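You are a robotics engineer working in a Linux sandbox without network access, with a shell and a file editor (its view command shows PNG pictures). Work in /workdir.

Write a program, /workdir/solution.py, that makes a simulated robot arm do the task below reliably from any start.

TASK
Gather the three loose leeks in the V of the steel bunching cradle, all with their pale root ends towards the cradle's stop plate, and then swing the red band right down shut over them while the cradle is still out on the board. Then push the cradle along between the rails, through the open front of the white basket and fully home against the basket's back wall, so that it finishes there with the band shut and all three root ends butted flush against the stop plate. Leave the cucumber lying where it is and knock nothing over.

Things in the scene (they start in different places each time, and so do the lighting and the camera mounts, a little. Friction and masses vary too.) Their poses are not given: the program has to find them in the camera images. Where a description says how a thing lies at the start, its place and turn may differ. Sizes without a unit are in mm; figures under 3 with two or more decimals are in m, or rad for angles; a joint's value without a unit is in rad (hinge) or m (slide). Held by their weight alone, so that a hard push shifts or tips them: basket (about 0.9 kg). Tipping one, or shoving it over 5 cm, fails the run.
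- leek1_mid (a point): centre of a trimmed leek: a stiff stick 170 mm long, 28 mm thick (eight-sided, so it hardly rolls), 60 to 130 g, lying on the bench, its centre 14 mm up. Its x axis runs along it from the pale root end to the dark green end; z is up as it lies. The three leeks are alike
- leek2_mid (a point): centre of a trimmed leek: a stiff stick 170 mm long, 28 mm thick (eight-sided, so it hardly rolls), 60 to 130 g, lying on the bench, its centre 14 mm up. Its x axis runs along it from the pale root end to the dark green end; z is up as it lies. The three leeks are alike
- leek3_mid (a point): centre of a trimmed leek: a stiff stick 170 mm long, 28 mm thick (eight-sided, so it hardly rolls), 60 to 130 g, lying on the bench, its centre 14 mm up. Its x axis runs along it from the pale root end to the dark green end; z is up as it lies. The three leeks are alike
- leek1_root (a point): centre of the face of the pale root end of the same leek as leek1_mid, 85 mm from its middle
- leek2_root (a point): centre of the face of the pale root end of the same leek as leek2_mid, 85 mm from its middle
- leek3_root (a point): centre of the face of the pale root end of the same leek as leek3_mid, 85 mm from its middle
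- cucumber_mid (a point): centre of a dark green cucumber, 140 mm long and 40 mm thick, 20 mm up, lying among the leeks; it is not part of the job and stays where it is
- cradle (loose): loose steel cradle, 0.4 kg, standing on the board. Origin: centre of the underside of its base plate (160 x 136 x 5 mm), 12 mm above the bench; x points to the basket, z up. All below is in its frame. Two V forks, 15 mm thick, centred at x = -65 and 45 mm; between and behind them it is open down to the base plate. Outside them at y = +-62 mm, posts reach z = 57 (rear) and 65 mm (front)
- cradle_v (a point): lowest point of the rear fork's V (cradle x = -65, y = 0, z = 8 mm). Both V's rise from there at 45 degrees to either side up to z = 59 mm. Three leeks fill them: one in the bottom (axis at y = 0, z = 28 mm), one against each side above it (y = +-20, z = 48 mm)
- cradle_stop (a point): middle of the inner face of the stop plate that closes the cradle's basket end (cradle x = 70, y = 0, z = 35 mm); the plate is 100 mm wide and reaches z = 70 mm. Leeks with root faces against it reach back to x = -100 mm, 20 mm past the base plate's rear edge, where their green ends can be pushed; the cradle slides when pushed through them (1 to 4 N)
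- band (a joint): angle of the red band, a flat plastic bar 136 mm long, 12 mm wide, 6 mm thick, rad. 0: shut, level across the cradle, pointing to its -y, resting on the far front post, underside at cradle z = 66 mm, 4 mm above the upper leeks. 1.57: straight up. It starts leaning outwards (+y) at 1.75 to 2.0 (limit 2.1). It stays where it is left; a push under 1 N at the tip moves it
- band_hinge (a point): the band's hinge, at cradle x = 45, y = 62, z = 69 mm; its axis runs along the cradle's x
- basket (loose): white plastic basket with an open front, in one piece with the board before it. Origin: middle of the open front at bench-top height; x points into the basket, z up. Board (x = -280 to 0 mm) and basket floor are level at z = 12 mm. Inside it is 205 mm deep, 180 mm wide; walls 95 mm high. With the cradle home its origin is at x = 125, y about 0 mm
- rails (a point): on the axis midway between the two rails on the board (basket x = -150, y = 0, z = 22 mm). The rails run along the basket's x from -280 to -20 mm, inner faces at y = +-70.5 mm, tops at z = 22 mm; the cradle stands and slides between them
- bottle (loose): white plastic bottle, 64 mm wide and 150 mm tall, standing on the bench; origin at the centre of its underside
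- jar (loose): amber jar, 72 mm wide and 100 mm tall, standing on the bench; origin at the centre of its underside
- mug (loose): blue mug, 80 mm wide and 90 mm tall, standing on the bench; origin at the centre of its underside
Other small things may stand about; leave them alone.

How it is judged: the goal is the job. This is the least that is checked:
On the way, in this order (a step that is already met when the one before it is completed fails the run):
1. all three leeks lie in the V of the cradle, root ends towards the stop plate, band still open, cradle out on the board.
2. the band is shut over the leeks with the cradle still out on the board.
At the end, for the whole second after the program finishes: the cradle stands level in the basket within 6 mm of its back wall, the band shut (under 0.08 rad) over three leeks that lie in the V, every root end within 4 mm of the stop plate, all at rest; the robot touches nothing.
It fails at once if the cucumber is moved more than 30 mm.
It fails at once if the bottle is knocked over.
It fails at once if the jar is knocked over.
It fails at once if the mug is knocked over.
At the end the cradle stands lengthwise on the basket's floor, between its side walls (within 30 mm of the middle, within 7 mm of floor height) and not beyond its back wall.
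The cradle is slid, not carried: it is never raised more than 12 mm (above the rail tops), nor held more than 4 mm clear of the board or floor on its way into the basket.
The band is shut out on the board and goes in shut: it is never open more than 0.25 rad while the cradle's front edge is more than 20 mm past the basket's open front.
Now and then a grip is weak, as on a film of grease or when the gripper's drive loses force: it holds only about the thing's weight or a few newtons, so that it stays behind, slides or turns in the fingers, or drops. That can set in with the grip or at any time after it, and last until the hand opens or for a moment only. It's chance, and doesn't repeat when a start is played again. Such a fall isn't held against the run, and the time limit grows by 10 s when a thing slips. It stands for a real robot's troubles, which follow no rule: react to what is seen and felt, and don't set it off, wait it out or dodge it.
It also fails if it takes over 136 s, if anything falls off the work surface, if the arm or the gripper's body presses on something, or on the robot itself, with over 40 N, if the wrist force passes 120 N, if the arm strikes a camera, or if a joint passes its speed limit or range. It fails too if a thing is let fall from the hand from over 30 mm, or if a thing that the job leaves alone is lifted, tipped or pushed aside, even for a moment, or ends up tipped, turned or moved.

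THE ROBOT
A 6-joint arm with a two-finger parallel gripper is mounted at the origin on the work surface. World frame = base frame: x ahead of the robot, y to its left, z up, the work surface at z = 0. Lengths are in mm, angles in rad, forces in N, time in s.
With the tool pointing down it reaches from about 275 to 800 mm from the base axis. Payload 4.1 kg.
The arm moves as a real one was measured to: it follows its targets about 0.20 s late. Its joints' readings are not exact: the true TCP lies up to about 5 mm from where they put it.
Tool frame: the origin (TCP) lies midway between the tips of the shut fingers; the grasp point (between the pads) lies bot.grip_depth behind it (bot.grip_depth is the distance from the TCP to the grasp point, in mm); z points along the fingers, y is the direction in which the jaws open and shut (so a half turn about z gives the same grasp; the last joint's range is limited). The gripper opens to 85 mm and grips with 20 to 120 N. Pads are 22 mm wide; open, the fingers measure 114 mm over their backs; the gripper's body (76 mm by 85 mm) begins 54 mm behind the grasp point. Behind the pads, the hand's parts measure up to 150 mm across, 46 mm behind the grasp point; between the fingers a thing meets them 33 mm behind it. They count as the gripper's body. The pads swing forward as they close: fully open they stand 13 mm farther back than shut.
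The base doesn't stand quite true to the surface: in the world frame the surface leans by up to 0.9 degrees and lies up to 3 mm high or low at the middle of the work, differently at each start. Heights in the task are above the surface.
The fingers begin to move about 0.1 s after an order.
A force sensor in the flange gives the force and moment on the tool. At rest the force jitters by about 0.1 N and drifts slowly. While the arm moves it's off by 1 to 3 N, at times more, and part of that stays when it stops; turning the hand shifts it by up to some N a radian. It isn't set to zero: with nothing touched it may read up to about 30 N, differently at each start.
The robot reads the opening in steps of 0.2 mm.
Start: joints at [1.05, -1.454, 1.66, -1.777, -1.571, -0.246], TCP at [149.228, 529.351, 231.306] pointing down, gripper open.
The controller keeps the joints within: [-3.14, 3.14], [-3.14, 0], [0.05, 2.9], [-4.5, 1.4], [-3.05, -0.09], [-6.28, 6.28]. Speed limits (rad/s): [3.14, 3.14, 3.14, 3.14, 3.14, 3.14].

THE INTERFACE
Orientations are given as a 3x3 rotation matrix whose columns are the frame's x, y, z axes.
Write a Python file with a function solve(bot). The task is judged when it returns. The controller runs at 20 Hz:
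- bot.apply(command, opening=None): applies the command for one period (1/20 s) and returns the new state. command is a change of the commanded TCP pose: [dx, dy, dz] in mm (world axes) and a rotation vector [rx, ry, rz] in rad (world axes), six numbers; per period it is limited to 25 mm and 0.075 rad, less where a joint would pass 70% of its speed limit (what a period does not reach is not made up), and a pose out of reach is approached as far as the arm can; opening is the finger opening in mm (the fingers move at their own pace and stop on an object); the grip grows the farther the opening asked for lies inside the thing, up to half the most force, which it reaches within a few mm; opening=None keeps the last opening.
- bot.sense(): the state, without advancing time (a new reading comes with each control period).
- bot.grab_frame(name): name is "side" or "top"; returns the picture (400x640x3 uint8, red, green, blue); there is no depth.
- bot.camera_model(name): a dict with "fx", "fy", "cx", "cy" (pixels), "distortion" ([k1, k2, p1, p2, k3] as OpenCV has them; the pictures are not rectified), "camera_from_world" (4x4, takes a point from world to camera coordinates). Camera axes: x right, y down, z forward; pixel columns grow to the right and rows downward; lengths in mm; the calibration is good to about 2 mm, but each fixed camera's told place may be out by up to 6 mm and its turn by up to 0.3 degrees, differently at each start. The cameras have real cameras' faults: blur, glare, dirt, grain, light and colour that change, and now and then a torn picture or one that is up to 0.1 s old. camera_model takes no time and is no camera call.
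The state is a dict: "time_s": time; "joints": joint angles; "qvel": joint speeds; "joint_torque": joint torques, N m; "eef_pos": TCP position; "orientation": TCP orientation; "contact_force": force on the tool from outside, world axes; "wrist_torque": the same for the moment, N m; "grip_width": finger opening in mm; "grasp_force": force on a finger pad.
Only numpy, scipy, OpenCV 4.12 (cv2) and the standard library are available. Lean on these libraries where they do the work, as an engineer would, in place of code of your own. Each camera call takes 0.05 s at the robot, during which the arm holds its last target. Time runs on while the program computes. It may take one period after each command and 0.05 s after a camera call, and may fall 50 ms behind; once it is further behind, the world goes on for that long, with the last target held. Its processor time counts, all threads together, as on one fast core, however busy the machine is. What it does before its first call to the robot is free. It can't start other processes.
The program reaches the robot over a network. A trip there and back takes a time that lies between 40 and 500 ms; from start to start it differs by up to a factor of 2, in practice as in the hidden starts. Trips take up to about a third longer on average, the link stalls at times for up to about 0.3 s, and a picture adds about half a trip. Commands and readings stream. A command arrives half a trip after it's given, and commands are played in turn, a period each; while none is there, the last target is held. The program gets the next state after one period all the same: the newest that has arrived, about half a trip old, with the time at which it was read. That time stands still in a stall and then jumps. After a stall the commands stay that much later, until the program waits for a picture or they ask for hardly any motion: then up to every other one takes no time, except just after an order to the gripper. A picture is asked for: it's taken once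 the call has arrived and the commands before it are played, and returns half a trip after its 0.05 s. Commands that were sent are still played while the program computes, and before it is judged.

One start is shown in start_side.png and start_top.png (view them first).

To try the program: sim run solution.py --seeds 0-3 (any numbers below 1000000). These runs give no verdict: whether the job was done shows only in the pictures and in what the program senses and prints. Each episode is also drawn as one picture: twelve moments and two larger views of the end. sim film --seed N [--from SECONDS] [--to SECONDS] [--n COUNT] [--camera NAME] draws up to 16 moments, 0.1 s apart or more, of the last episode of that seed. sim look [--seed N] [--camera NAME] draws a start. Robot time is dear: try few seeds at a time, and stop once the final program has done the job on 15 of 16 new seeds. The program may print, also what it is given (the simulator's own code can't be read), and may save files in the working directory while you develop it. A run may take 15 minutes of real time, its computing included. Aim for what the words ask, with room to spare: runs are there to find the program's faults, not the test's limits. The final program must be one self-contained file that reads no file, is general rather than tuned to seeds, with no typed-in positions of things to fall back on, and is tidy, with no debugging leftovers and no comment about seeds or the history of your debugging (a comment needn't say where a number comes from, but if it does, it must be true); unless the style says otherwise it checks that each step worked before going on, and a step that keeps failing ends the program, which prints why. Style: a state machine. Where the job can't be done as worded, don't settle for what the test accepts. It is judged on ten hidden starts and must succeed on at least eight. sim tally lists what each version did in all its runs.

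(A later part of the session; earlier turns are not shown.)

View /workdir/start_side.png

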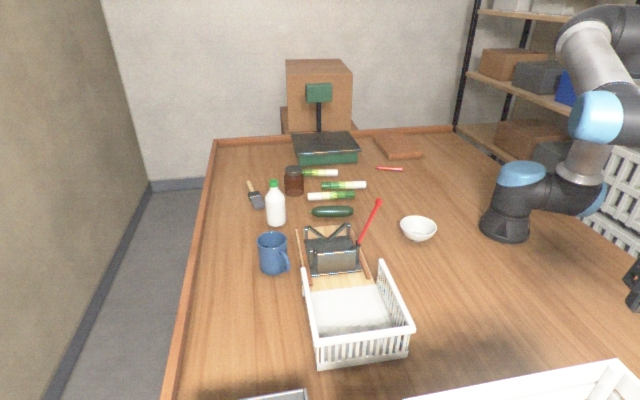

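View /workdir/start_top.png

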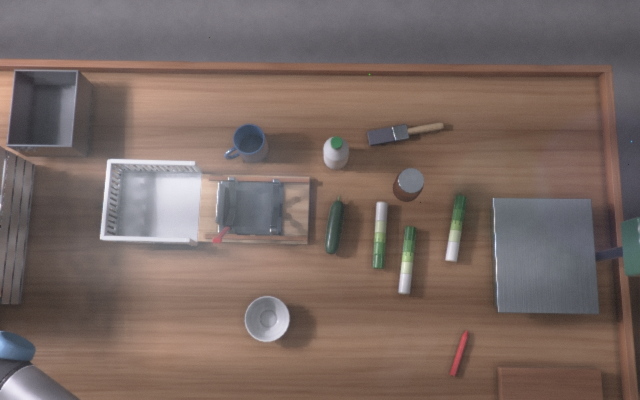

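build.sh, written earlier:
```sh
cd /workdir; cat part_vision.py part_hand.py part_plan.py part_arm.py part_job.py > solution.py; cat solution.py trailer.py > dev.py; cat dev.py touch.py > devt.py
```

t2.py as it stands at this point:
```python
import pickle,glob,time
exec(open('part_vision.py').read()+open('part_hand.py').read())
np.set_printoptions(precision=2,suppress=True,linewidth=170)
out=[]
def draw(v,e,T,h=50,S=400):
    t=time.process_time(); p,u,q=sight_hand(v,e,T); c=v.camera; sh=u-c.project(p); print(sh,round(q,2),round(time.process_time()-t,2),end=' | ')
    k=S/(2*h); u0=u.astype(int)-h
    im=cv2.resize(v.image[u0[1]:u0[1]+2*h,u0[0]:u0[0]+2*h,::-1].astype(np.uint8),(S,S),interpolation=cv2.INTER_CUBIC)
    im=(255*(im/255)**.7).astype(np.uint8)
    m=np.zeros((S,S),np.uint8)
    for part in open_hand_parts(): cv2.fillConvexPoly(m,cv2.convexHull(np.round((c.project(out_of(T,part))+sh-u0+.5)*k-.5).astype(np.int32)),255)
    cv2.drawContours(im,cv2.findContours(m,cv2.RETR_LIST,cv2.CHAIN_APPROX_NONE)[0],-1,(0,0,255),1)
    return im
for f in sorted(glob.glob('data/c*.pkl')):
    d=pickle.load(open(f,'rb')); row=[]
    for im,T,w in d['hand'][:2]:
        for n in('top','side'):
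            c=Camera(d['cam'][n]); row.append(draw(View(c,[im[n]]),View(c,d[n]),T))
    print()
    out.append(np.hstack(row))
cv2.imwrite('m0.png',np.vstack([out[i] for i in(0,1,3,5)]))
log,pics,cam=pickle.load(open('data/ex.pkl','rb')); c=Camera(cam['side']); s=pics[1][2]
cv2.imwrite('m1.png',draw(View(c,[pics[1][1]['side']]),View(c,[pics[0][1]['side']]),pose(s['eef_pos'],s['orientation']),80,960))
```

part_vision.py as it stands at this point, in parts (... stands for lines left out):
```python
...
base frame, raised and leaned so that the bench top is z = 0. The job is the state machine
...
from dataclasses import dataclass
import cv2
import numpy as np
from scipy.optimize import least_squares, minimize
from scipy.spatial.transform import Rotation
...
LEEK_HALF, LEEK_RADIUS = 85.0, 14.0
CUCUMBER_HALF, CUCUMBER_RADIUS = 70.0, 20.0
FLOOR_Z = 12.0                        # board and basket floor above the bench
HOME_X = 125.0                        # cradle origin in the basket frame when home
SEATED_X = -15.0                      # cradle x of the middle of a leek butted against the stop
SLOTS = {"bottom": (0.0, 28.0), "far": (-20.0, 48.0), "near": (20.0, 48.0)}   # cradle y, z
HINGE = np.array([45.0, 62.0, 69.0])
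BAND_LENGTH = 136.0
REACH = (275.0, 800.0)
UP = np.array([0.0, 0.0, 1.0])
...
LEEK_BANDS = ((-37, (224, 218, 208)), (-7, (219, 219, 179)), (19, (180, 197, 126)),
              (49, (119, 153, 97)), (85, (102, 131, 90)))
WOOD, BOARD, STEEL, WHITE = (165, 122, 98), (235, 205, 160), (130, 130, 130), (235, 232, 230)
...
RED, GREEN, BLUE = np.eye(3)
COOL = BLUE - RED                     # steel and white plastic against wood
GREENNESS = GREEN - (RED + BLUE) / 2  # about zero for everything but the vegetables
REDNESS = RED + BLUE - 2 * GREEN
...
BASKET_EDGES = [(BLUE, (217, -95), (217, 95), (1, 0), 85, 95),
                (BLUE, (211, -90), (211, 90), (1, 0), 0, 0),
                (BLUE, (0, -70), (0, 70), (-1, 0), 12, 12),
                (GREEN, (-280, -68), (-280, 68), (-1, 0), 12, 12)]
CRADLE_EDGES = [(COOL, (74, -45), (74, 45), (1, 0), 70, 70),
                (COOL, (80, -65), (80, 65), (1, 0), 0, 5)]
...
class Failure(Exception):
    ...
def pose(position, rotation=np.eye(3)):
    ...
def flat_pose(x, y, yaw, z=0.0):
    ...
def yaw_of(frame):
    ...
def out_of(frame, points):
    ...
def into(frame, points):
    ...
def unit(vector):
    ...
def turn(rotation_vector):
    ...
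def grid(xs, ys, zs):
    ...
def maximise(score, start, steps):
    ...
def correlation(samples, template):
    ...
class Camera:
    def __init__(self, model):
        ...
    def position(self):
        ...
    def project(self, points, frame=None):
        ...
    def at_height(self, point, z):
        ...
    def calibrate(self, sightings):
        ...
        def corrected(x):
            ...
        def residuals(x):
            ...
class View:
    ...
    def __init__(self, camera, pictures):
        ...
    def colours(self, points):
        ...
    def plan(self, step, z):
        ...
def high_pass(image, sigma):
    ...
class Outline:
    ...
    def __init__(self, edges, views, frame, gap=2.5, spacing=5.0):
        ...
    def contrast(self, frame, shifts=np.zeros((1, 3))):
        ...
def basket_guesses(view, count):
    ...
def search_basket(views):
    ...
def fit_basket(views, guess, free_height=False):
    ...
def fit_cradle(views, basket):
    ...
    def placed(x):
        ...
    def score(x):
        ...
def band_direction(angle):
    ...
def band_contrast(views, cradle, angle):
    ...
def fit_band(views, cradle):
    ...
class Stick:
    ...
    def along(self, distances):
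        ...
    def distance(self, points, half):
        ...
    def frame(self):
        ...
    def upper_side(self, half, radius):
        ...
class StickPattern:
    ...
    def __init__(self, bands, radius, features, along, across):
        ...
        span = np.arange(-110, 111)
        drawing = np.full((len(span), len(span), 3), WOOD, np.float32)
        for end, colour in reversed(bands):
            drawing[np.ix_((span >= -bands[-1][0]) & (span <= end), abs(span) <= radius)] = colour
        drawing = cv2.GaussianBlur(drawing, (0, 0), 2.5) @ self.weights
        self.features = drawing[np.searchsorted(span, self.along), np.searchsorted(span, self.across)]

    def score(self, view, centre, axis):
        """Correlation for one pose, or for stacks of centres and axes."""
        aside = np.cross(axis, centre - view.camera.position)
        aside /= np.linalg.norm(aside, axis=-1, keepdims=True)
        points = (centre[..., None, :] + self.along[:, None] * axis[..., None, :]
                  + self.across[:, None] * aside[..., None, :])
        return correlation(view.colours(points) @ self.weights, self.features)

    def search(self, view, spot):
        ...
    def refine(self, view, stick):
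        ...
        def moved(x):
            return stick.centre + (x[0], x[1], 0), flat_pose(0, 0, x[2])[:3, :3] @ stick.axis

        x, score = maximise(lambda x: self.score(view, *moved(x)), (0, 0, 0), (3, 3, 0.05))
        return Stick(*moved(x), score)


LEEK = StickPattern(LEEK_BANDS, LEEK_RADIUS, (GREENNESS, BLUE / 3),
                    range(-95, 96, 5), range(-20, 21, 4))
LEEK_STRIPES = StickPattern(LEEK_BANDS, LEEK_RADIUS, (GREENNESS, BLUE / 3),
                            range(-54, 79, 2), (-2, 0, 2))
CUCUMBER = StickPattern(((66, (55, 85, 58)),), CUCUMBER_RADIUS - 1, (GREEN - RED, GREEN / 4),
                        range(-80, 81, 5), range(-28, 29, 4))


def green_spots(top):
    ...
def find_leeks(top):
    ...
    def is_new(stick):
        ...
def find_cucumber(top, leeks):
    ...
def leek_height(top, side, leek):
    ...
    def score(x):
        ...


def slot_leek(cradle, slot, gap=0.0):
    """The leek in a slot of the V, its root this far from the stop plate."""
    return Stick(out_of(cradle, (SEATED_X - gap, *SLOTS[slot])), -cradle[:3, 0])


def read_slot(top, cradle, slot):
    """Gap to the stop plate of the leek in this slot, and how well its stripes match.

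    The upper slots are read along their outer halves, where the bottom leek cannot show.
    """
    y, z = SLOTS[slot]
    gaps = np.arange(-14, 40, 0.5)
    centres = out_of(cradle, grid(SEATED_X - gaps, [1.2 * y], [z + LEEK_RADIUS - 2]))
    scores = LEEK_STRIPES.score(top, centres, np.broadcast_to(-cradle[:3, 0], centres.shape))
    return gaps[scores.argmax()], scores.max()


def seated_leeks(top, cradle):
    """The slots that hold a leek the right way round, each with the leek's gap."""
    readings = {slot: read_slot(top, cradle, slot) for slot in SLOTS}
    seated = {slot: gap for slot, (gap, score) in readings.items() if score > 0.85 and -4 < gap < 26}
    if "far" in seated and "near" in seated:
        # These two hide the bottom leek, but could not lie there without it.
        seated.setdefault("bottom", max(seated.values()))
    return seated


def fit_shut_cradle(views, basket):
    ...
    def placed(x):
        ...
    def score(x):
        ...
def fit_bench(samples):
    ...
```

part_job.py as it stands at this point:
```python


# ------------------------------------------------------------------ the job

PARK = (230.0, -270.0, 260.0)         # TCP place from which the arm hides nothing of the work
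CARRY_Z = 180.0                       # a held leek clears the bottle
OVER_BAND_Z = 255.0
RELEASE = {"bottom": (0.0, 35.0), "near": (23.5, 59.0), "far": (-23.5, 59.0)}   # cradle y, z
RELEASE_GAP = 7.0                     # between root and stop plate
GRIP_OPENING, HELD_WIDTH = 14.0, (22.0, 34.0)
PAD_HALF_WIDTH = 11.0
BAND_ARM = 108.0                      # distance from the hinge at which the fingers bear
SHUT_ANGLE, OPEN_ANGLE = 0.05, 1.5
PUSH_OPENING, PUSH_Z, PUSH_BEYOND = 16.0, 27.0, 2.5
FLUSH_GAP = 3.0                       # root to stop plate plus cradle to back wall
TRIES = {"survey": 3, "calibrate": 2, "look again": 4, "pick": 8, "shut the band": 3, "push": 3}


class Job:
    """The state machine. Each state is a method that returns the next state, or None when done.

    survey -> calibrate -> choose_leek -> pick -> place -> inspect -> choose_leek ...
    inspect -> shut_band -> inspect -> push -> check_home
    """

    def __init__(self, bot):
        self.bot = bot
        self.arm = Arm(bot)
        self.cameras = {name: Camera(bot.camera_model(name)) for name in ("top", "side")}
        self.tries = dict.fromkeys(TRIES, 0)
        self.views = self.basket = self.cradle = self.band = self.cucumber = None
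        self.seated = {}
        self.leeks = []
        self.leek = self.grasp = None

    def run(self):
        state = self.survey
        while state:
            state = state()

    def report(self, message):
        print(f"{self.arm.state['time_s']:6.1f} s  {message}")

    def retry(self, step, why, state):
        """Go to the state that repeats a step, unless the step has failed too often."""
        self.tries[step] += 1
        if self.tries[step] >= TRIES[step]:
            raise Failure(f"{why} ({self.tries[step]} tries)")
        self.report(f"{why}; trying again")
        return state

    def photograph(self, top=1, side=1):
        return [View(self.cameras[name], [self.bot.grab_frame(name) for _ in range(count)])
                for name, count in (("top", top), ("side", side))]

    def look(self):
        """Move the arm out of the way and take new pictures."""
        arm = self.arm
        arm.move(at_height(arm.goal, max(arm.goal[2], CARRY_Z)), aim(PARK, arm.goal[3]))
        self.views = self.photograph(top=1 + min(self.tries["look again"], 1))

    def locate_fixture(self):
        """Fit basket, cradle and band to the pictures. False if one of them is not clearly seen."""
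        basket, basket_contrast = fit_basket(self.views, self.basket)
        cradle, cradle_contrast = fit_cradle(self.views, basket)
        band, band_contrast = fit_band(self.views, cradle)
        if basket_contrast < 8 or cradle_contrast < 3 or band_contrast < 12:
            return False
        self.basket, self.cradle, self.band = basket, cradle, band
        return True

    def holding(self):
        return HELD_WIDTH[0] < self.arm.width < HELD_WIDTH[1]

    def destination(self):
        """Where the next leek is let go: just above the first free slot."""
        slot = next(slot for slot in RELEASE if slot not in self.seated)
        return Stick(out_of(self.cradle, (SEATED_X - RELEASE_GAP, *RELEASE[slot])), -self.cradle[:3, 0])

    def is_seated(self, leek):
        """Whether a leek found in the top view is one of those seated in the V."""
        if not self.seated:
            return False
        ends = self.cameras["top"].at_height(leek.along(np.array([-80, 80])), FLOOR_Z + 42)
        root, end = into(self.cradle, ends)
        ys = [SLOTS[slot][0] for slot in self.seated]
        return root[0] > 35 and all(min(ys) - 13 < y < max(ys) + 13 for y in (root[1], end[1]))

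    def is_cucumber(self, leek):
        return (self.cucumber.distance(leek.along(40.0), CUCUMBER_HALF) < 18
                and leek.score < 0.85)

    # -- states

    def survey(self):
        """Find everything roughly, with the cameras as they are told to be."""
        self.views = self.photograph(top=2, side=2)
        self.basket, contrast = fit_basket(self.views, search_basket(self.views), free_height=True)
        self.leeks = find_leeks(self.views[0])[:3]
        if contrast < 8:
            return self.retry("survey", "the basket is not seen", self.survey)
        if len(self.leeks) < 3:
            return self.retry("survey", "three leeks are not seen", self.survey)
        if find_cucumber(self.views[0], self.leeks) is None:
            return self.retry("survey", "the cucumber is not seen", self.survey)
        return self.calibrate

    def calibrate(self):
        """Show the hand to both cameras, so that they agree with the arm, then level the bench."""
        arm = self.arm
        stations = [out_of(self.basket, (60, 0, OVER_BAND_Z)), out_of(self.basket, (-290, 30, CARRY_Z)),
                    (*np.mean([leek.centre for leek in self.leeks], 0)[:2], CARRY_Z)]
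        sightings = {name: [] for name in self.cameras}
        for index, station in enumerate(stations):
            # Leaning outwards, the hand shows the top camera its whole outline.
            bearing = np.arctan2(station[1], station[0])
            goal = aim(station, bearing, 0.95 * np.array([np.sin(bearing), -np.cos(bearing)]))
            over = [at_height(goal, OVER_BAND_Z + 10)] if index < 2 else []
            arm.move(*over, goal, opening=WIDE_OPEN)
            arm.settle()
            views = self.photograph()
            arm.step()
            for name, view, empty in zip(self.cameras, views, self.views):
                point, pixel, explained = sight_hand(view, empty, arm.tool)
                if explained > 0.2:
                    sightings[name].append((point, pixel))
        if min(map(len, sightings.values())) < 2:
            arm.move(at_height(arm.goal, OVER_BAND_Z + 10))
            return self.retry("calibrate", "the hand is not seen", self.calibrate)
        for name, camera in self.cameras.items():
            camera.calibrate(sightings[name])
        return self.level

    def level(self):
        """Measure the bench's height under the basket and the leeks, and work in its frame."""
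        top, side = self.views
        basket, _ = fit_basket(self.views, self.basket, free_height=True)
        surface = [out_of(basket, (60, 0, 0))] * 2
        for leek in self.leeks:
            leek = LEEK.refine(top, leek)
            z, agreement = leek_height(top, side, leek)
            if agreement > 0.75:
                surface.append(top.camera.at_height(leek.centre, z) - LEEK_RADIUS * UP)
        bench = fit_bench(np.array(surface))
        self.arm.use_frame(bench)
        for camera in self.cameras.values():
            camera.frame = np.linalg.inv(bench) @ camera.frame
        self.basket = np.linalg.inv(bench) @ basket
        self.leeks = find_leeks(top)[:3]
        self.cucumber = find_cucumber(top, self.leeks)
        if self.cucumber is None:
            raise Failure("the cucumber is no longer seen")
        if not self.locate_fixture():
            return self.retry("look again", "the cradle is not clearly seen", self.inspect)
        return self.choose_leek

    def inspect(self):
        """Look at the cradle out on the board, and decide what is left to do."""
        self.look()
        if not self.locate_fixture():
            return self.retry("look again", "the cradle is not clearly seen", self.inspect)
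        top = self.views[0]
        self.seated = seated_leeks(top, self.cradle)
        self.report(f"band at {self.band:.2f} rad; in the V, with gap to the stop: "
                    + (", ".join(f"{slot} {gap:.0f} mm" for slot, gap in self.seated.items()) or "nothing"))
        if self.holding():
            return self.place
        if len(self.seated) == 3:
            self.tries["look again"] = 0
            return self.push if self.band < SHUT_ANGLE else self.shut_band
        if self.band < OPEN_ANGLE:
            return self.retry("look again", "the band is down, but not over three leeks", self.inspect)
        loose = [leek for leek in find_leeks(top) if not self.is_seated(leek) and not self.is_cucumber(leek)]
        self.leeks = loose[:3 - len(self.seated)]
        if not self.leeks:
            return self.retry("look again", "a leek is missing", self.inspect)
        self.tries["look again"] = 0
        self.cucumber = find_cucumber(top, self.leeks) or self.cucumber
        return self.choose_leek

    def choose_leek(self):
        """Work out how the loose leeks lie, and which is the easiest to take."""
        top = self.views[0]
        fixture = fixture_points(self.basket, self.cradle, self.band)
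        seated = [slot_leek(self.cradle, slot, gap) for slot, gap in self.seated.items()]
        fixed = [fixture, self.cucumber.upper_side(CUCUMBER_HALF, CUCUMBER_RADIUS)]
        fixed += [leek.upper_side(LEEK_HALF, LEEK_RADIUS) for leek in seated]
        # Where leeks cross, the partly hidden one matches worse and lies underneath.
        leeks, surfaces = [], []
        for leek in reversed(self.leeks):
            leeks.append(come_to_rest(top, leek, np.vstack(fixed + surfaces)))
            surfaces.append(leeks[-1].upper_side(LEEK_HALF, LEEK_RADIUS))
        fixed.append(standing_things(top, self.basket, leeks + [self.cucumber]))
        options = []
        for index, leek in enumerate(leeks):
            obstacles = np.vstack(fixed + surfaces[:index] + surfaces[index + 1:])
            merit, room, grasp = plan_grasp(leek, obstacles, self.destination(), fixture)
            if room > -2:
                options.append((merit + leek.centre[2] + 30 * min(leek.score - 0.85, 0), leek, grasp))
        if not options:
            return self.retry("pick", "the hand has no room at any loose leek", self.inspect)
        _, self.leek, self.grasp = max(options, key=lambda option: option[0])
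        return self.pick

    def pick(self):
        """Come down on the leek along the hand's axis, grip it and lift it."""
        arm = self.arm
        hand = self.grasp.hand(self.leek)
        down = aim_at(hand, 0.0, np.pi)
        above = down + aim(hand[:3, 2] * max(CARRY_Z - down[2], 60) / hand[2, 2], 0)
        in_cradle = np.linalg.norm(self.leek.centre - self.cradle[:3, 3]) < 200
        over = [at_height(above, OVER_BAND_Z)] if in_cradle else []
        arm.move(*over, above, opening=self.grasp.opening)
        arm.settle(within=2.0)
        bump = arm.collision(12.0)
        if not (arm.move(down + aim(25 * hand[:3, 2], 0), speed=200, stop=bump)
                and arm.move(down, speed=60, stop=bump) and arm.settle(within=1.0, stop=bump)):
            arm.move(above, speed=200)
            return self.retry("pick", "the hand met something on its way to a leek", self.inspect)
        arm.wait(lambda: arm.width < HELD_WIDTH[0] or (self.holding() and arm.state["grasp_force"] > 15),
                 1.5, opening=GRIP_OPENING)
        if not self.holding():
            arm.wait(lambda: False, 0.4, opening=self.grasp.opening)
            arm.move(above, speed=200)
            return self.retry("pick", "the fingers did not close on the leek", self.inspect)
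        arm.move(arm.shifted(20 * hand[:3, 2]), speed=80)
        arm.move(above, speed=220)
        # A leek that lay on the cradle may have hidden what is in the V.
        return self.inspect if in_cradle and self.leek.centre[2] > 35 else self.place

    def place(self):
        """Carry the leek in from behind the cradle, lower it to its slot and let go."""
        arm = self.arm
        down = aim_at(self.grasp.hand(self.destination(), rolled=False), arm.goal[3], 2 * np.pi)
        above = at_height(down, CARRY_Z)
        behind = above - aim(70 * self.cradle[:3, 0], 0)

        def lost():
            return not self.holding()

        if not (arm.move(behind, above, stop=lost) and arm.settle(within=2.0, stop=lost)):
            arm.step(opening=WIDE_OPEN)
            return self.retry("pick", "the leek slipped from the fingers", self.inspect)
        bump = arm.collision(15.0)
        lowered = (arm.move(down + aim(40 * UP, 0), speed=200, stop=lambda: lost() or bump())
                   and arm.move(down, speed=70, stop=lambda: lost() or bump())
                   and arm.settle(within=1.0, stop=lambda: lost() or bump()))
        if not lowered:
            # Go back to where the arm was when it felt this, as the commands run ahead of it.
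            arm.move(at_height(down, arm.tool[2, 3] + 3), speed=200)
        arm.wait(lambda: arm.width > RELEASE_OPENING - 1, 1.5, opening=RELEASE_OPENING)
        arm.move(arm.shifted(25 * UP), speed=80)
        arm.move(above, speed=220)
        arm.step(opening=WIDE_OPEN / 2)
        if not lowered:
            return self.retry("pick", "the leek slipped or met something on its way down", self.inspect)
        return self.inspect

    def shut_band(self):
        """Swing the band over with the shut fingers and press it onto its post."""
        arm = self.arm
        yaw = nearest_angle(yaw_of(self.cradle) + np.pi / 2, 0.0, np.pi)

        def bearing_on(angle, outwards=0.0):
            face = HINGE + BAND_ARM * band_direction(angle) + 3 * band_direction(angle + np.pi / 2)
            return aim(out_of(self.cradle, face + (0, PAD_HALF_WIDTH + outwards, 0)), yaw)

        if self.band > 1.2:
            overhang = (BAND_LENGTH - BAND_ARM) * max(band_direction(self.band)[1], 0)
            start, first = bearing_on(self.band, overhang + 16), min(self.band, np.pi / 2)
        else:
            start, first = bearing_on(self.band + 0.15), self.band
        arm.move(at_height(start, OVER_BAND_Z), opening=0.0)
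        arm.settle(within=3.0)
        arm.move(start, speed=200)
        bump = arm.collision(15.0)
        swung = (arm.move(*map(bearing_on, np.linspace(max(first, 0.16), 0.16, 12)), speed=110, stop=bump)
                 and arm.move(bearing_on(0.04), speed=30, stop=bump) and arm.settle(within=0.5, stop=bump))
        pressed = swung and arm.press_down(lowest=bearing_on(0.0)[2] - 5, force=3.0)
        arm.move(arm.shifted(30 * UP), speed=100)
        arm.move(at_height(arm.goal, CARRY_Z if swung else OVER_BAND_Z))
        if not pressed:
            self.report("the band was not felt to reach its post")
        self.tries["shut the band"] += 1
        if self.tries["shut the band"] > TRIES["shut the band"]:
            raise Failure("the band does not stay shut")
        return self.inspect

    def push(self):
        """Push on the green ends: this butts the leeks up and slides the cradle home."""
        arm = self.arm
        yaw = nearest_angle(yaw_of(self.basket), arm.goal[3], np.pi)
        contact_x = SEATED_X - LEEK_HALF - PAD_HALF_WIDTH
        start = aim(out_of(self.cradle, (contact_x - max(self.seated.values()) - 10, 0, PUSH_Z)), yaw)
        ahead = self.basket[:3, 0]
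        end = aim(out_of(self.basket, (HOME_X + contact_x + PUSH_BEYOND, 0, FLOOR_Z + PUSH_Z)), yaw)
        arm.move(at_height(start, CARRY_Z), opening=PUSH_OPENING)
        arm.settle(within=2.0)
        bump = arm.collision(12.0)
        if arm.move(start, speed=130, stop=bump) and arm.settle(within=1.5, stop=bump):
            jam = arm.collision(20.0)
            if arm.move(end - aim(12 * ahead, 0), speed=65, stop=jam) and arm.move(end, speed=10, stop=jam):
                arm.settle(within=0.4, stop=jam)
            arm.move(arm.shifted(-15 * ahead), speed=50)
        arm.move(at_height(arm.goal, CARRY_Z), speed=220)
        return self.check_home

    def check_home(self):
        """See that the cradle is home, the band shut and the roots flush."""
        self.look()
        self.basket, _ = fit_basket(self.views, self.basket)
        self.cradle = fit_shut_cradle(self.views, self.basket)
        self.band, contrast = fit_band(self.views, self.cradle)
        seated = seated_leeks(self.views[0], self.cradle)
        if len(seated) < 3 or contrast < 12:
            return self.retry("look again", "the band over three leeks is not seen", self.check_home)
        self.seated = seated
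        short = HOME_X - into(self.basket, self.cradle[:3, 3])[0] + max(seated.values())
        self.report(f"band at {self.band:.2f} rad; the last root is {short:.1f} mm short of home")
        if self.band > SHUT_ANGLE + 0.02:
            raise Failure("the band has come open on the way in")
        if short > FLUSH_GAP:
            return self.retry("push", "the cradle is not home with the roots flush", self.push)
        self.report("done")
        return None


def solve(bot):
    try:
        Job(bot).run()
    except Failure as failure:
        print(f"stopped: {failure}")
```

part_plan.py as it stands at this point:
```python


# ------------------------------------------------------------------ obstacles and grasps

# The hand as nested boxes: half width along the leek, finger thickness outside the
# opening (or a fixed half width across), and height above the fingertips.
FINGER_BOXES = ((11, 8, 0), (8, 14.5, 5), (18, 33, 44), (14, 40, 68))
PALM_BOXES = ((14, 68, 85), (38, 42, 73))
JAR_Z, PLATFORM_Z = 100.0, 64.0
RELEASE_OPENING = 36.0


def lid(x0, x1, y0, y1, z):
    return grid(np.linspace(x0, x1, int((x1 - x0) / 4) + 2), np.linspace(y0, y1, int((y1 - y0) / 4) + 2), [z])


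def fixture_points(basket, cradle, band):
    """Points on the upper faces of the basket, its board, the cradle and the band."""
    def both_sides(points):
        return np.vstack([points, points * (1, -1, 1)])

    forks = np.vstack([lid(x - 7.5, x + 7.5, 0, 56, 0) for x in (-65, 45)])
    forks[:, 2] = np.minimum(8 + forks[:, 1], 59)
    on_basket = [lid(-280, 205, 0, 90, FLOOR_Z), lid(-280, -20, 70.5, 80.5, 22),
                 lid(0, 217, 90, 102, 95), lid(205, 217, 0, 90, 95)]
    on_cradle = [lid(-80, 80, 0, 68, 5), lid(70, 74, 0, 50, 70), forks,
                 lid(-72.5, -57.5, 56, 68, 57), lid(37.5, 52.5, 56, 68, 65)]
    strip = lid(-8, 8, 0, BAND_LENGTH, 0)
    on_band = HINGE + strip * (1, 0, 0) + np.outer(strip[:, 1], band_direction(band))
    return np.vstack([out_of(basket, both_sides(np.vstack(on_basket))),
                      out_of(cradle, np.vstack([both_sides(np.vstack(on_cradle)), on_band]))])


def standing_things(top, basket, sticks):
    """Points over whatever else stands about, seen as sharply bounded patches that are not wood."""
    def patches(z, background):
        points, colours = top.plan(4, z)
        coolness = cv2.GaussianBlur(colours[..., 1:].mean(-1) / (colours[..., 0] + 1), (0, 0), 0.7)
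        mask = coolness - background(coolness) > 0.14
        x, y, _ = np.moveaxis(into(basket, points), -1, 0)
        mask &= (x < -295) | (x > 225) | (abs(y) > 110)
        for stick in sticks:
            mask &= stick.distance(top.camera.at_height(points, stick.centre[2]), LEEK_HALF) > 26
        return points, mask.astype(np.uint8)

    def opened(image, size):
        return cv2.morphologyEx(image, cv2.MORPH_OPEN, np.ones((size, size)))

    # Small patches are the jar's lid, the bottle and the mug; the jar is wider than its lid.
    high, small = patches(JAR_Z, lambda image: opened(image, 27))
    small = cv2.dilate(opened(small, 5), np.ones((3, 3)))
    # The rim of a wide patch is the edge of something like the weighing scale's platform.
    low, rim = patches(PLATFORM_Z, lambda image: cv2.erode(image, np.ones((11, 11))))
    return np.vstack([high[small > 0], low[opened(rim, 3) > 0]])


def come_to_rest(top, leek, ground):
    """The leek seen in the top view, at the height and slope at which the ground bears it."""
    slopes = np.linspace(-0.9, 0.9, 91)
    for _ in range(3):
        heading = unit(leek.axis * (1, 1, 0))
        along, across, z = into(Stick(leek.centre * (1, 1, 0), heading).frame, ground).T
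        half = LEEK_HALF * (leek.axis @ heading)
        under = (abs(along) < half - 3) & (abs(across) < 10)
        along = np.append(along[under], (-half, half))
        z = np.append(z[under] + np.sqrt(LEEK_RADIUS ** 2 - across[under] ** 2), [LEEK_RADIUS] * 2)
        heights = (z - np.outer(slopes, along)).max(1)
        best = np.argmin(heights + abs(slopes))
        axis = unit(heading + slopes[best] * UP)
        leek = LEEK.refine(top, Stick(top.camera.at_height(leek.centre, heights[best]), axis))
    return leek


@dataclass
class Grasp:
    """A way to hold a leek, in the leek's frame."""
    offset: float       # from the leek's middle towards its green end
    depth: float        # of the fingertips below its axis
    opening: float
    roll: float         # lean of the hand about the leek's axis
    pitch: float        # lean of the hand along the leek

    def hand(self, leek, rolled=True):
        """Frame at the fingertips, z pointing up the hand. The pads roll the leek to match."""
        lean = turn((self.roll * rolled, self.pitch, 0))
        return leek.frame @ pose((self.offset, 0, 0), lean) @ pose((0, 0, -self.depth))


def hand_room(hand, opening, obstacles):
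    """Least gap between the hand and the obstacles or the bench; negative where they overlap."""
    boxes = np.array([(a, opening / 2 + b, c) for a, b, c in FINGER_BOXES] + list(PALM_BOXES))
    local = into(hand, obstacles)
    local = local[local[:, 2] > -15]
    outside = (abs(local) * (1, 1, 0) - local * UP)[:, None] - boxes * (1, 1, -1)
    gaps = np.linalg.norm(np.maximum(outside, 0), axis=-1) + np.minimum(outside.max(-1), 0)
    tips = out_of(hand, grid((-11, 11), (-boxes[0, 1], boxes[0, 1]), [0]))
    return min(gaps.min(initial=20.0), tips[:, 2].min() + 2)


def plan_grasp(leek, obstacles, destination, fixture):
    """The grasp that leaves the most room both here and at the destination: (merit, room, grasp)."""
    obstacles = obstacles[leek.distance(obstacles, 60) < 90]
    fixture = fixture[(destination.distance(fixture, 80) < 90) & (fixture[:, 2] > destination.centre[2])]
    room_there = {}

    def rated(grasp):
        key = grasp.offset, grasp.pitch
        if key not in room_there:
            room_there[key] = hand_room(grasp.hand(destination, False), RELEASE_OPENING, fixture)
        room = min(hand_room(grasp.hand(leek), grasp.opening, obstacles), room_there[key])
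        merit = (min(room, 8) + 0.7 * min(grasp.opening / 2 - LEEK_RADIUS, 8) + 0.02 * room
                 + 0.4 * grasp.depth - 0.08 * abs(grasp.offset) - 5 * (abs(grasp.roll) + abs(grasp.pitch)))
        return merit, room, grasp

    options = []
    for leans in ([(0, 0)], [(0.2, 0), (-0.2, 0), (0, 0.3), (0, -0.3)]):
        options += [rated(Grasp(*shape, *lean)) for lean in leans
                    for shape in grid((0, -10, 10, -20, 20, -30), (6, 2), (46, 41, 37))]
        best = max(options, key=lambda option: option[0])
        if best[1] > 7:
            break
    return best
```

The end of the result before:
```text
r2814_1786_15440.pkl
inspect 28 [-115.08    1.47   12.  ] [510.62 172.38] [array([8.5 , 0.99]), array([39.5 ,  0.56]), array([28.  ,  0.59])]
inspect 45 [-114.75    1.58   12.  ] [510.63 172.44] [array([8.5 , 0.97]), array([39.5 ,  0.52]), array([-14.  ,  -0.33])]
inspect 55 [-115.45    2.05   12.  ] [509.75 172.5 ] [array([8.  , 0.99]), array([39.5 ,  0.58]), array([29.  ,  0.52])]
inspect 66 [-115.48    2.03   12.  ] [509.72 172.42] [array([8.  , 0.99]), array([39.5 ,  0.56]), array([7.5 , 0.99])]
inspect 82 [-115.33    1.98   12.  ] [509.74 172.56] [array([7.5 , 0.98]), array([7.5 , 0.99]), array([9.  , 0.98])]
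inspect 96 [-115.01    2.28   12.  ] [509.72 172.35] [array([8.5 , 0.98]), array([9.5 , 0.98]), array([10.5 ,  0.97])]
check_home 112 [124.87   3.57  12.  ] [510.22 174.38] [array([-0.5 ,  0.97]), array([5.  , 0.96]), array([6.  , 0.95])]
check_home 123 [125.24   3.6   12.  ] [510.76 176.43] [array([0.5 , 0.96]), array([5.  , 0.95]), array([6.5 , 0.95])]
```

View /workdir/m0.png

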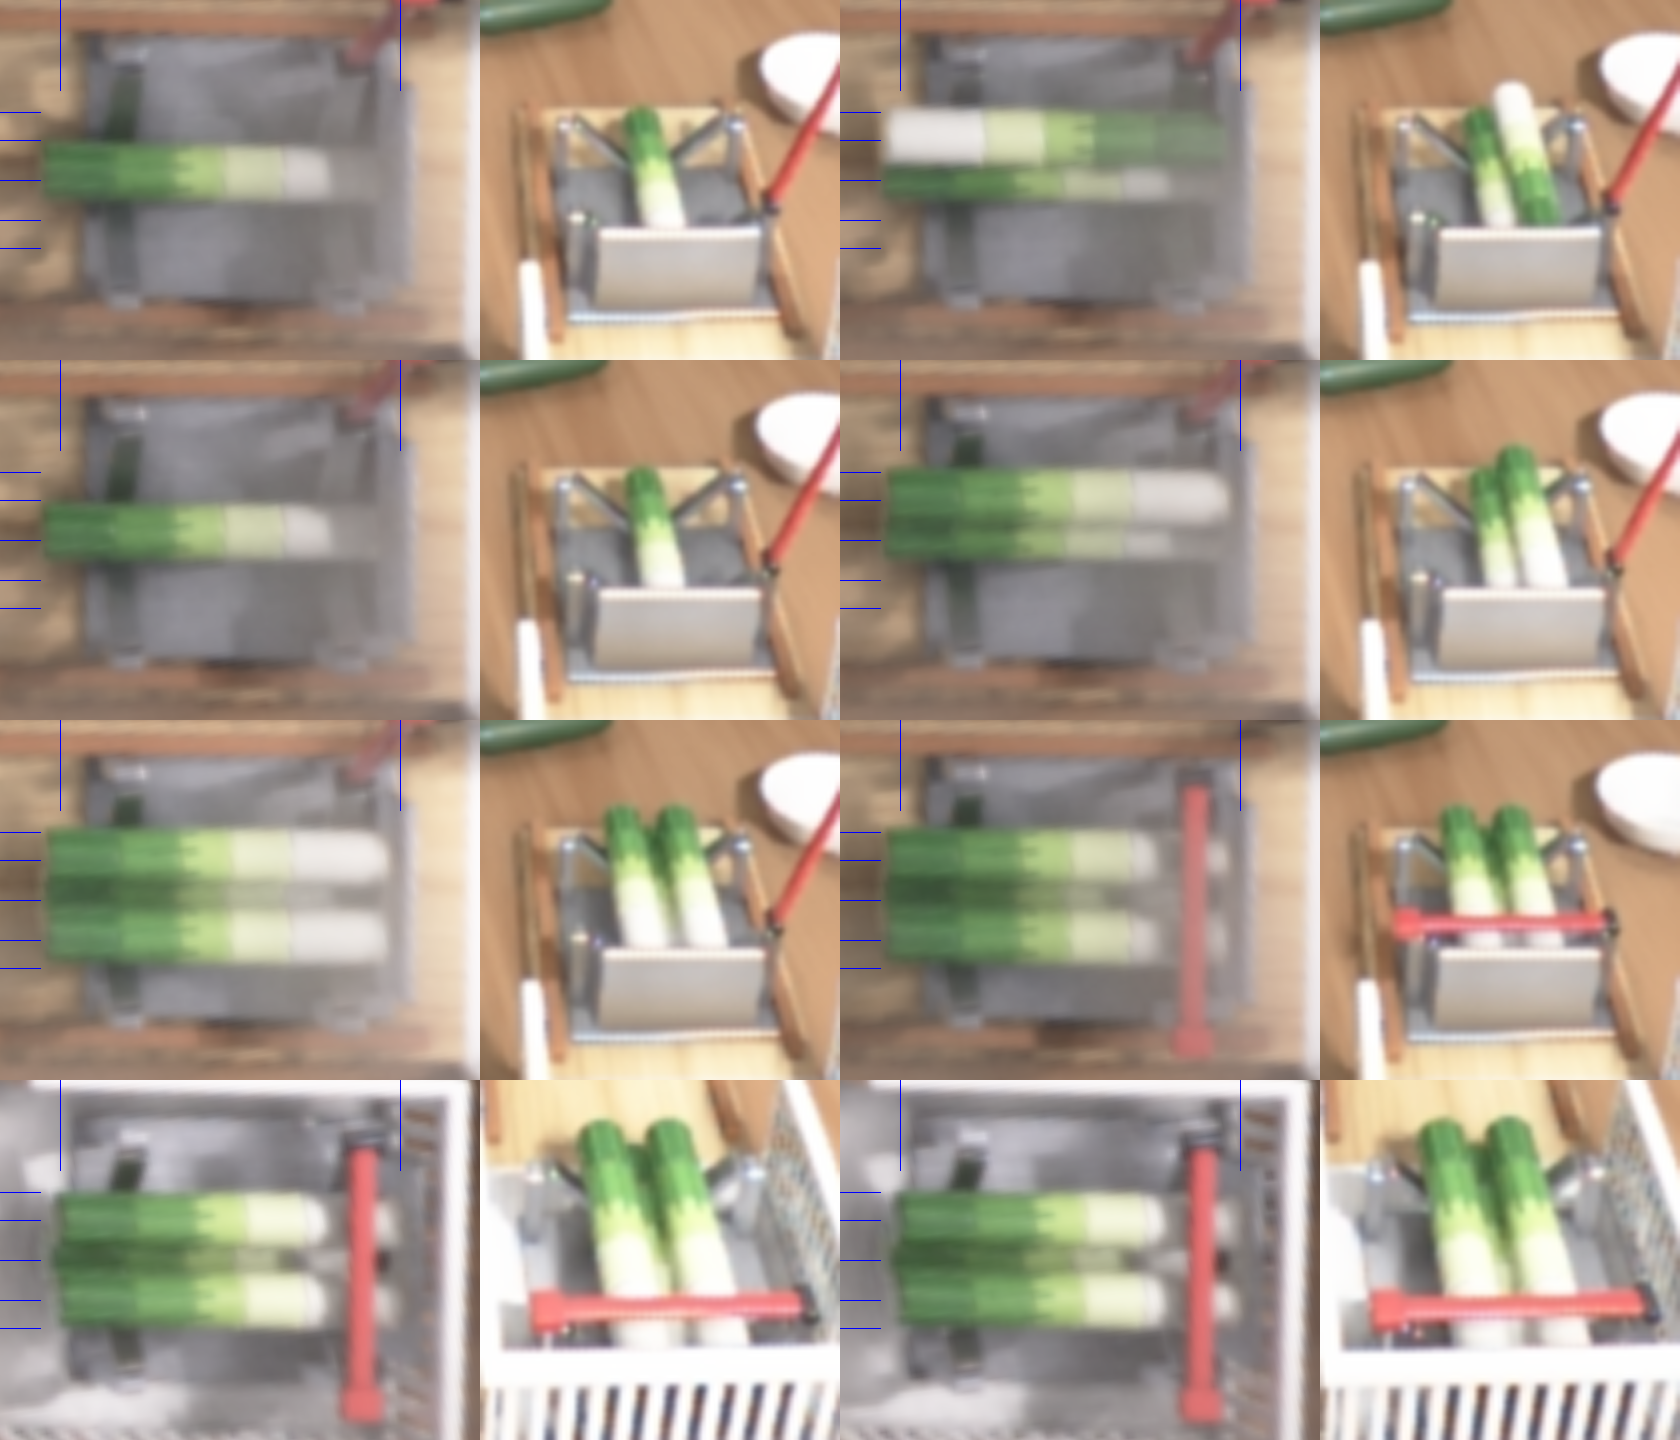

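```bash
cd /workdir; python3 - <<'E'
s=open('part_vision.py').read()
a=s.index('def read_slot'); b=s.index('def seated_leeks')
s=s[:a]+'''def read_slot(top, cradle, slot):
    """Gap to the stop plate of the leek in this slot, and how well its stripes match.

    The upper slots are read along their outer halves, where the bottom leek cannot show. The
    gap goes by the steps between the stripes, which shadows shift less than their colours.
    """
    y, z = SLOTS[slot]
    gaps = np.arange(-14, 40, 0.5)
    centres = out_of(cradle, grid(SEATED_X - gaps, [1.2 * y], [z + LEEK_RADIUS - 2]))
    seen = LEEK_STRIPES.sample(top, centres, np.broadcast_to(-cradle[:3, 0], centres.shape))
    stripes = LEEK_STRIPES.features
    scores = correlation(seen, stripes)
    steps = correlation(seen[:, 3:] - seen[:, :-3], stripes[3:] - stripes[:-3])
    best = np.argmax(scores + steps)
    return gaps[best], scores[best]


'''+s[b:]
s=s.replace('''    def score(self, view, centre, axis):
        """Correlation for one pose, or for stacks of centres and axes."""
''','''    def sample(self, view, centre, axis):
        """The features seen on the grid, for one pose or for stacks of centres and axes."""
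''').replace('''        return correlation(view.colours(points) @ self.weights, self.features)
''','''        return view.colours(points) @ self.weights

    def score(self, view, centre, axis):
        return correlation(self.sample(view, centre, axis), self.features)
''').replace('range(-54, 79, 2), (-2, 0, 2))','range(-44, 73, 2), (-2, 0, 2))')
open('part_vision.py','w').write(s)
s=open('part_job.py').read()
s=s.replace('''        down = aim_at(self.grasp.hand(self.destination(), rolled=False), arm.goal[3], 2 * np.pi)
''','''        destination = self.destination()
        swing = nearest_angle(yaw_of(destination.frame) - yaw_of(self.leek.frame), 0.0, 2 * np.pi)
        down = aim_at(self.grasp.hand(destination, rolled=False), arm.goal[3] + swing, np.pi)
''')
open('part_job.py','w').write(s)
E
sh build.sh; python3 show.py runs/r2814*
cat > forces.py <<'E'
import pickle,sys,numpy as np,cv2
def plot(f):
    log,pics,snaps,cm=pickle.load(open(f,'rb'))
    t=np.array([l[2]['time_s'] for l in log]); F=np.array([l[2]['contact_force'] for l in log]); F-=F[0]
    W=np.array([l[2]['grip_width'] for l in log]); G=np.array([l[2]['grasp_force'] for l in log]); Z=np.array([l[2]['eef_pos'][2] for l in log])
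    im=np.full((500,1800,3),255,np.uint8); X=t*13
    def ln(y,c): cv2.polylines(im,[np.column_stack([X,y]).astype(np.int32)],False,c,1,cv2.LINE_AA)
    for k in range(-10,21,5): cv2.line(im,(0,200-9*k),(1800,200-9*k),(220,220,220)); cv2.putText(im,str(k),(0,200-9*k),0,.4,(0,0,0))
    for i,c in enumerate([(0,0,255),(0,160,0),(255,0,0)]): ln(200-9*F[:,i],c)
    ln(490-2*W,(0,0,0)); ln(490-2*G,(0,128,255)); ln(490-Z*.6,(200,0,200))
    for s in snaps: cv2.line(im,(int(s[1]*13),0),(int(s[1]*13),500),(200,200,200)); cv2.putText(im,s[0][:5],(int(s[1]*13)-36,12+12*(len(s[0])%3)),0,.4,(0,0,0))
    return im
cv2.imwrite('m1.png',np.vstack([plot(f) for f in sys.argv[1:]]))
E
python3 forces.py runs/r2814*
python3 - <<'E'
import pickle,glob,numpy as np
np.set_printoptions(precision=1,suppress=True,linewidth=170)
log,pics,snaps,cm=pickle.load(open(glob.glob('/workdir/runs/r2814*')[0],'rb'))
print([(s[0],round(s[1],1)) for s in snaps]); B=np.linalg.inv(snaps[-1][4]['bench']); print(snaps[-1][4]['bench'][2]*[1000,1000,1,1])
L=[l[2] for l in log if l[0]=='shut_band']
z=np.array([(B@[*s['eef_pos'],1])[2] for s in L]); i=z.argmin()
for k in range(i-50,i+6,2): print(round(L[k]['time_s'],2),round(z[k]-84,2),L[k]['contact_force'][2].round(1),end=' | ')
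E
```

View /workdir/m1.png

```text
inspect 28 [-115.08    1.47   12.  ] [510.62 172.38] [array([7.5 , 0.99]), array([36.  ,  0.64]), array([28.  ,  0.64])]
inspect 45 [-114.75    1.58   12.  ] [510.63 172.44] [array([8.  , 0.97]), array([36.  ,  0.61]), array([-14.  ,  -0.34])]
inspect 55 [-115.45    2.05   12.  ] [509.75 172.5 ] [array([7.5 , 0.99]), array([33.  ,  0.64]), array([30.5 ,  0.59])]
inspect 66 [-115.48    2.03   12.  ] [509.72 172.42] [array([7.  , 0.98]), array([32.5 ,  0.63]), array([6.5 , 0.99])]
inspect 82 [-115.33    1.98   12.  ] [509.74 172.56] [array([7.5 , 0.98]), array([7.5 , 0.98]), array([7.  , 0.98])]
inspect 96 [-115.01    2.28   12.  ] [509.72 172.35] [array([7.5 , 0.97]), array([8.  , 0.98]), array([7.  , 0.99])]
check_home 112 [124.87   3.57  12.  ] [510.22 174.38] [array([0.  , 0.95]), array([1.  , 0.99]), array([1.  , 0.98])]
check_home 123 [125.24   3.6   12.  ] [510.76 176.43] [array([0.5 , 0.95]), array([1.5 , 0.99]), array([1.5 , 0.98])]
[('survey', 0.0), ('calibrate', 12.6), ('level', 12.6), ('choose_leek', 12.6), ('pick', 19.5), ('place', 26.2), ('inspect', 27.7), ('choose_leek', 27.7), ('pick', 36.5), ('place', 43.2), ('inspect', 44.6), ('choose_leek', 44.6), ('pick', 54.0), ('inspect', 55.4), ('place', 64.4), ('inspect', 65.8), ('choose_leek', 65.8), ('pick', 73.8), ('place', 80.4), ('inspect', 81.9), ('shut_band', 94.0), ('inspect', 95.6), ('push', 110.6), ('check_home', 112.3), ('push', 121.6), ('check_home', 123.4), ('push', 132.6)]
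[-1.   6.9  1.   6.6]
91.01 3.23 -14.7 | 91.1 3.05 -14.8 | 91.21 2.84 -14.7 | 91.3 2.72 -14.6 | 91.36 2.67 -14.3 | 91.5 2.49 -14.3 | 91.6 2.32 -14.7 | 91.71 2.15 -14.5 | 91.8 2.0 -14.5 | 91.88 1.9 -14.7 | 91.98 1.79 -14.6 | 92.11 1.61 -14.5 | 92.13 1.56 -14.5 | 92.13 1.56 -14.5 | 92.38 1.17 -14.8 | 92.41 1.15 -14.8 | 92.41 1.15 -14.8 | 92.69 0.92 -14.7 | 92.79 0.82 -13.7 | 92.9 0.79 -13.6 | 93.0 0.75 -12.6 | 93.1 0.64 -11.4 | 93.2 0.55 -9.8 | 93.3 0.43 -8.0 | 93.36 0.39 -7.7 | 93.49 0.35 -7.1 | 93.58 0.82 -14.1 | 93.7 5.26 -15.9 |
```

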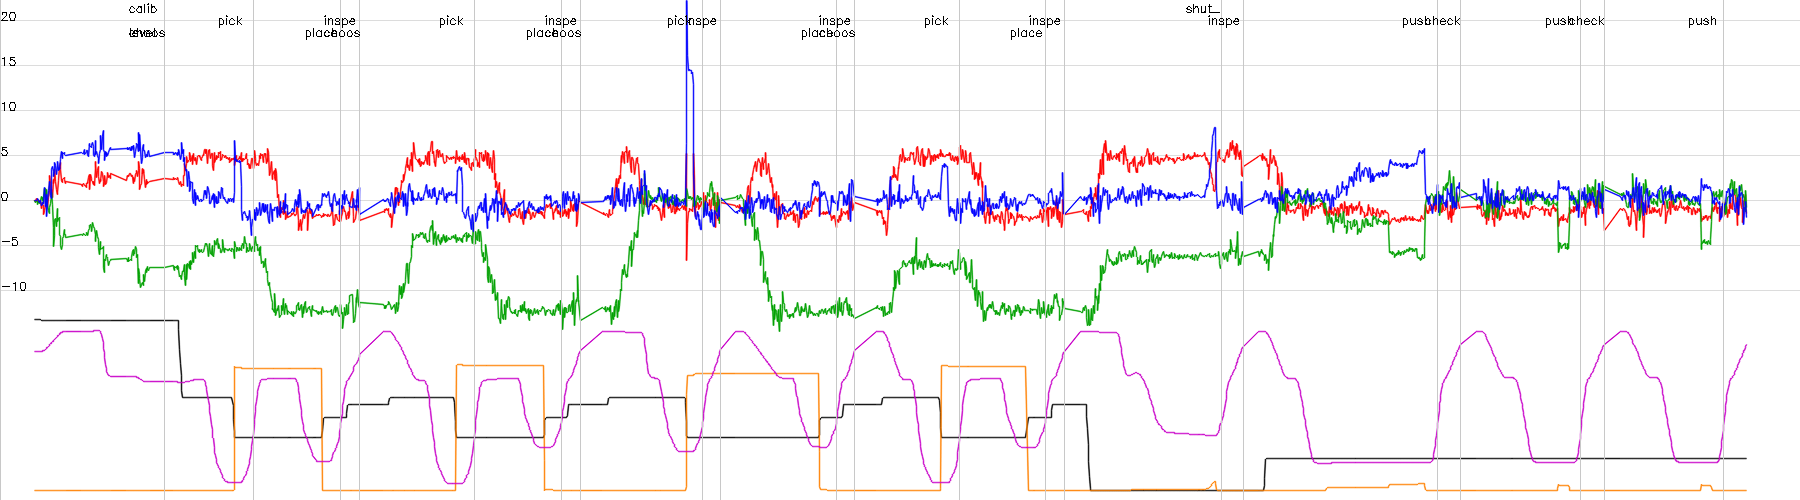

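```bash
cd /workdir; python3 - <<'E'
s=open('part_job.py').read()
s=s.replace('''RELEASE_GAP = 7.0                     # between root and stop plate
''','''ENTRY_GAP = 8.0                       # between root and stop plate while a leek is lowered
BUTT_BEYOND = 0.5                     # the cradle gives way, so a root may be aimed into the plate
''')
s=s.replace('(SEATED_X - RELEASE_GAP, *RELEASE[slot])','(SEATED_X + BUTT_BEYOND, *RELEASE[slot])')
s=s.replace('''lower it to its slot and let go."""''','''lower it, butt it up and let go."""''')
s=s.replace('''        above = at_height(down, CARRY_Z)
        behind = above - aim(70 * self.cradle[:3, 0], 0)
''','''        entry = down + aim(14 * UP - ENTRY_GAP * self.cradle[:3, 0], 0)
        above = at_height(entry, CARRY_Z)
        behind = above - aim(70 * self.cradle[:3, 0], 0)
''')
s=s.replace('''        lowered = (arm.move(down + aim(40 * UP, 0), speed=200, stop=lambda: lost() or bump())
                   and arm.move(down, speed=70, stop=lambda: lost() or bump())
                   and arm.settle(within=1.0, stop=lambda: lost() or bump()))
''','''
        def trouble():
            return lost() or bump()

        lowered = (arm.move(entry + aim(25 * UP, 0), speed=200, stop=trouble)
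                   and arm.move(entry, down, speed=65, stop=trouble)
                   and arm.settle(within=1.0, stop=trouble))
''')
s=s.replace("arm.move(at_height(down, arm.tool[2, 3] + 3), speed=200)","arm.move(at_height(entry, arm.tool[2, 3] + 3), speed=200)")
s=s.replace("PUSH_BEYOND = 16.0, 27.0, 2.5","PUSH_BEYOND = 16.0, 27.0, 2.0")
open('part_job.py','w').write(s)
s=open('part_plan.py').read()
s=s.replace("(0, -10, 10, -20, 20, -30)","(0, -10, 10, -20, 18, -30)")
open('part_plan.py','w').write(s)
E
sh build.sh; rm runs/*; sim run devt.py --seeds 1,4,6,11 2>&1 || true
```

```text
seed 1: ran (83.52 s, 2.02 s of it while the program computed)
  peaks (forces smoothed over 0.04 s; joint_speed as a share of its limit): {'wrist_N': 8.75, 'joint_speed': 0.62}
  printed:
        [ 572. -247.   14.] [ 0.94 -0.34  0.  ] 0.92 [ 0.  6. 46.  0.  0.]
      27.8 s  band at 1.84 rad; in the V, with gap to the stop: bottom 2 mm
        [ 471. -457.   14.] [-0.97  0.24  0.  ] 0.95 [ 0.  6. 46.  0.  0.]
      44.3 s  band at 1.86 rad; in the V, with gap to the stop: bottom 2 mm, near 4 mm
        [ 503. -159.   14.] [ 1.   -0.07  0.  ] 0.96 [ 0.  6. 46.  0.  0.]
      60.7 s  band at 1.86 rad; in the V, with gap to the stop: far 3 mm, near 4 mm, bottom 4 mm
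      73.9 s  the cradle is not clearly seen; trying again
      75.6 s  the cradle is not clearly seen; trying again
      77.9 s  the cradle is not clearly seen; trying again
    stopped: the cradle is not clearly seen (4 tries)
    /workdir/runs/r2829_1538_15658.pkl
seed 4: ran (88.98 s, 2.33 s of it while the program computed)
  peaks (forces smoothed over 0.04 s; joint_speed as a share of its limit): {'wrist_N': 8.08, 'joint_speed': 0.51}
  printed:
        [ 512. -465.   14.] [-0.99 -0.17  0.  ] 0.92 [ 0.  6. 46.  0.  0.]
      26.9 s  band at 1.94 rad; in the V, with gap to the stop: bottom 4 mm
        [ 467. -243.   14.] [ 0.96 -0.29  0.  ] 0.92 [ 0.  6. 46.  0.  0.]
      35.0 s  the leek slipped from the fingers; trying again
      36.0 s  band at 1.94 rad; in the V, with gap to the stop: bottom 4 mm
        [ 594. -337.   14.] [ 0.99 -0.17  0.  ] 0.93 [ 0.  6. 46.  0.  0.]
      51.5 s  band at 1.94 rad; in the V, with gap to the stop: bottom 4 mm, near 5 mm
        [ 468. -241.   14.] [ 0.95 -0.3   0.  ] 0.93 [ 0.  6. 46.  0.  0.]
      67.0 s  band at 1.94 rad; in the V, with gap to the stop: bottom 4 mm, far 6 mm, near 5 mm
      80.6 s  the cradle is not clearly seen; trying again
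      82.0 s  the cradle is not clearly seen; trying again
      84.0 s  the cradle is not clearly seen; trying again
    stopped: the cradle is not clearly seen (4 tries)
    /workdir/runs/r2783_1640_15713.pkl
seed 6: ran (80.41 s, 2.04 s of it while the program computed)
  peaks (forces smoothed over 0.04 s; joint_speed as a share of its limit): {'wrist_N': 7.36, 'joint_speed': 0.6}
  printed:
        [ 458. -436.   14.] [ 0.92 -0.38  0.  ] 0.95 [ 0.  6. 46.  0.  0.]
      27.1 s  band at 1.92 rad; in the V, with gap to the stop: bottom 2 mm
        [ 429. -196.   14.] [-0.99  0.15  0.  ] 0.94 [ 0.  6. 46.  0.  0.]
      43.0 s  band at 1.94 rad; in the V, with gap to the stop: bottom 2 mm, near 2 mm
        [ 599. -339.   14.] [ 0.96 -0.27  0.  ] 0.95 [-30.    6.   46.    0.   -0.3]
      59.2 s  band at 1.94 rad; in the V, with gap to the stop: bottom 2 mm, far 2 mm, near 2 mm
      72.1 s  the cradle is not clearly seen; trying again
      73.6 s  the cradle is not clearly seen; trying again
      75.5 s  the cradle is not clearly seen; trying again
    stopped: the cradle is not clearly seen (4 tries)
    /workdir/runs/r3172_1733_15609.pkl
seed 11: stopped at 46.22 s: the force at the wrist passed 120 N (46.22 s, 1.72 s of it while the program computed)
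  peaks (forces smoothed over 0.04 s; joint_speed as a share of its limit): {'wrist_N': 121.3, 'joint_speed': 0.53}
  printed:
        [ 501. -215.   14.] [-0.98  0.21  0.  ] 0.89 [ 0.  6. 46.  0.  0.]
      30.3 s  band at 2.00 rad; in the V, with gap to the stop: nothing
        [521. -42.  41.] [-0.15 -0.99  0.02] 0.76 [ 0.  6. 46.  0.  0.]
      40.1 s  band at 2.00 rad; in the V, with gap to the stop: nothing
seed 1 drawn, picture: /workdir/pics/film_37_1.png
seed 4 drawn, picture: /workdir/pics/film_37_4.png
seed 6 drawn, picture: /workdir/pics/film_37_6.png
seed 11 drawn, picture: /workdir/pics/film_37_11.png
4 run
```

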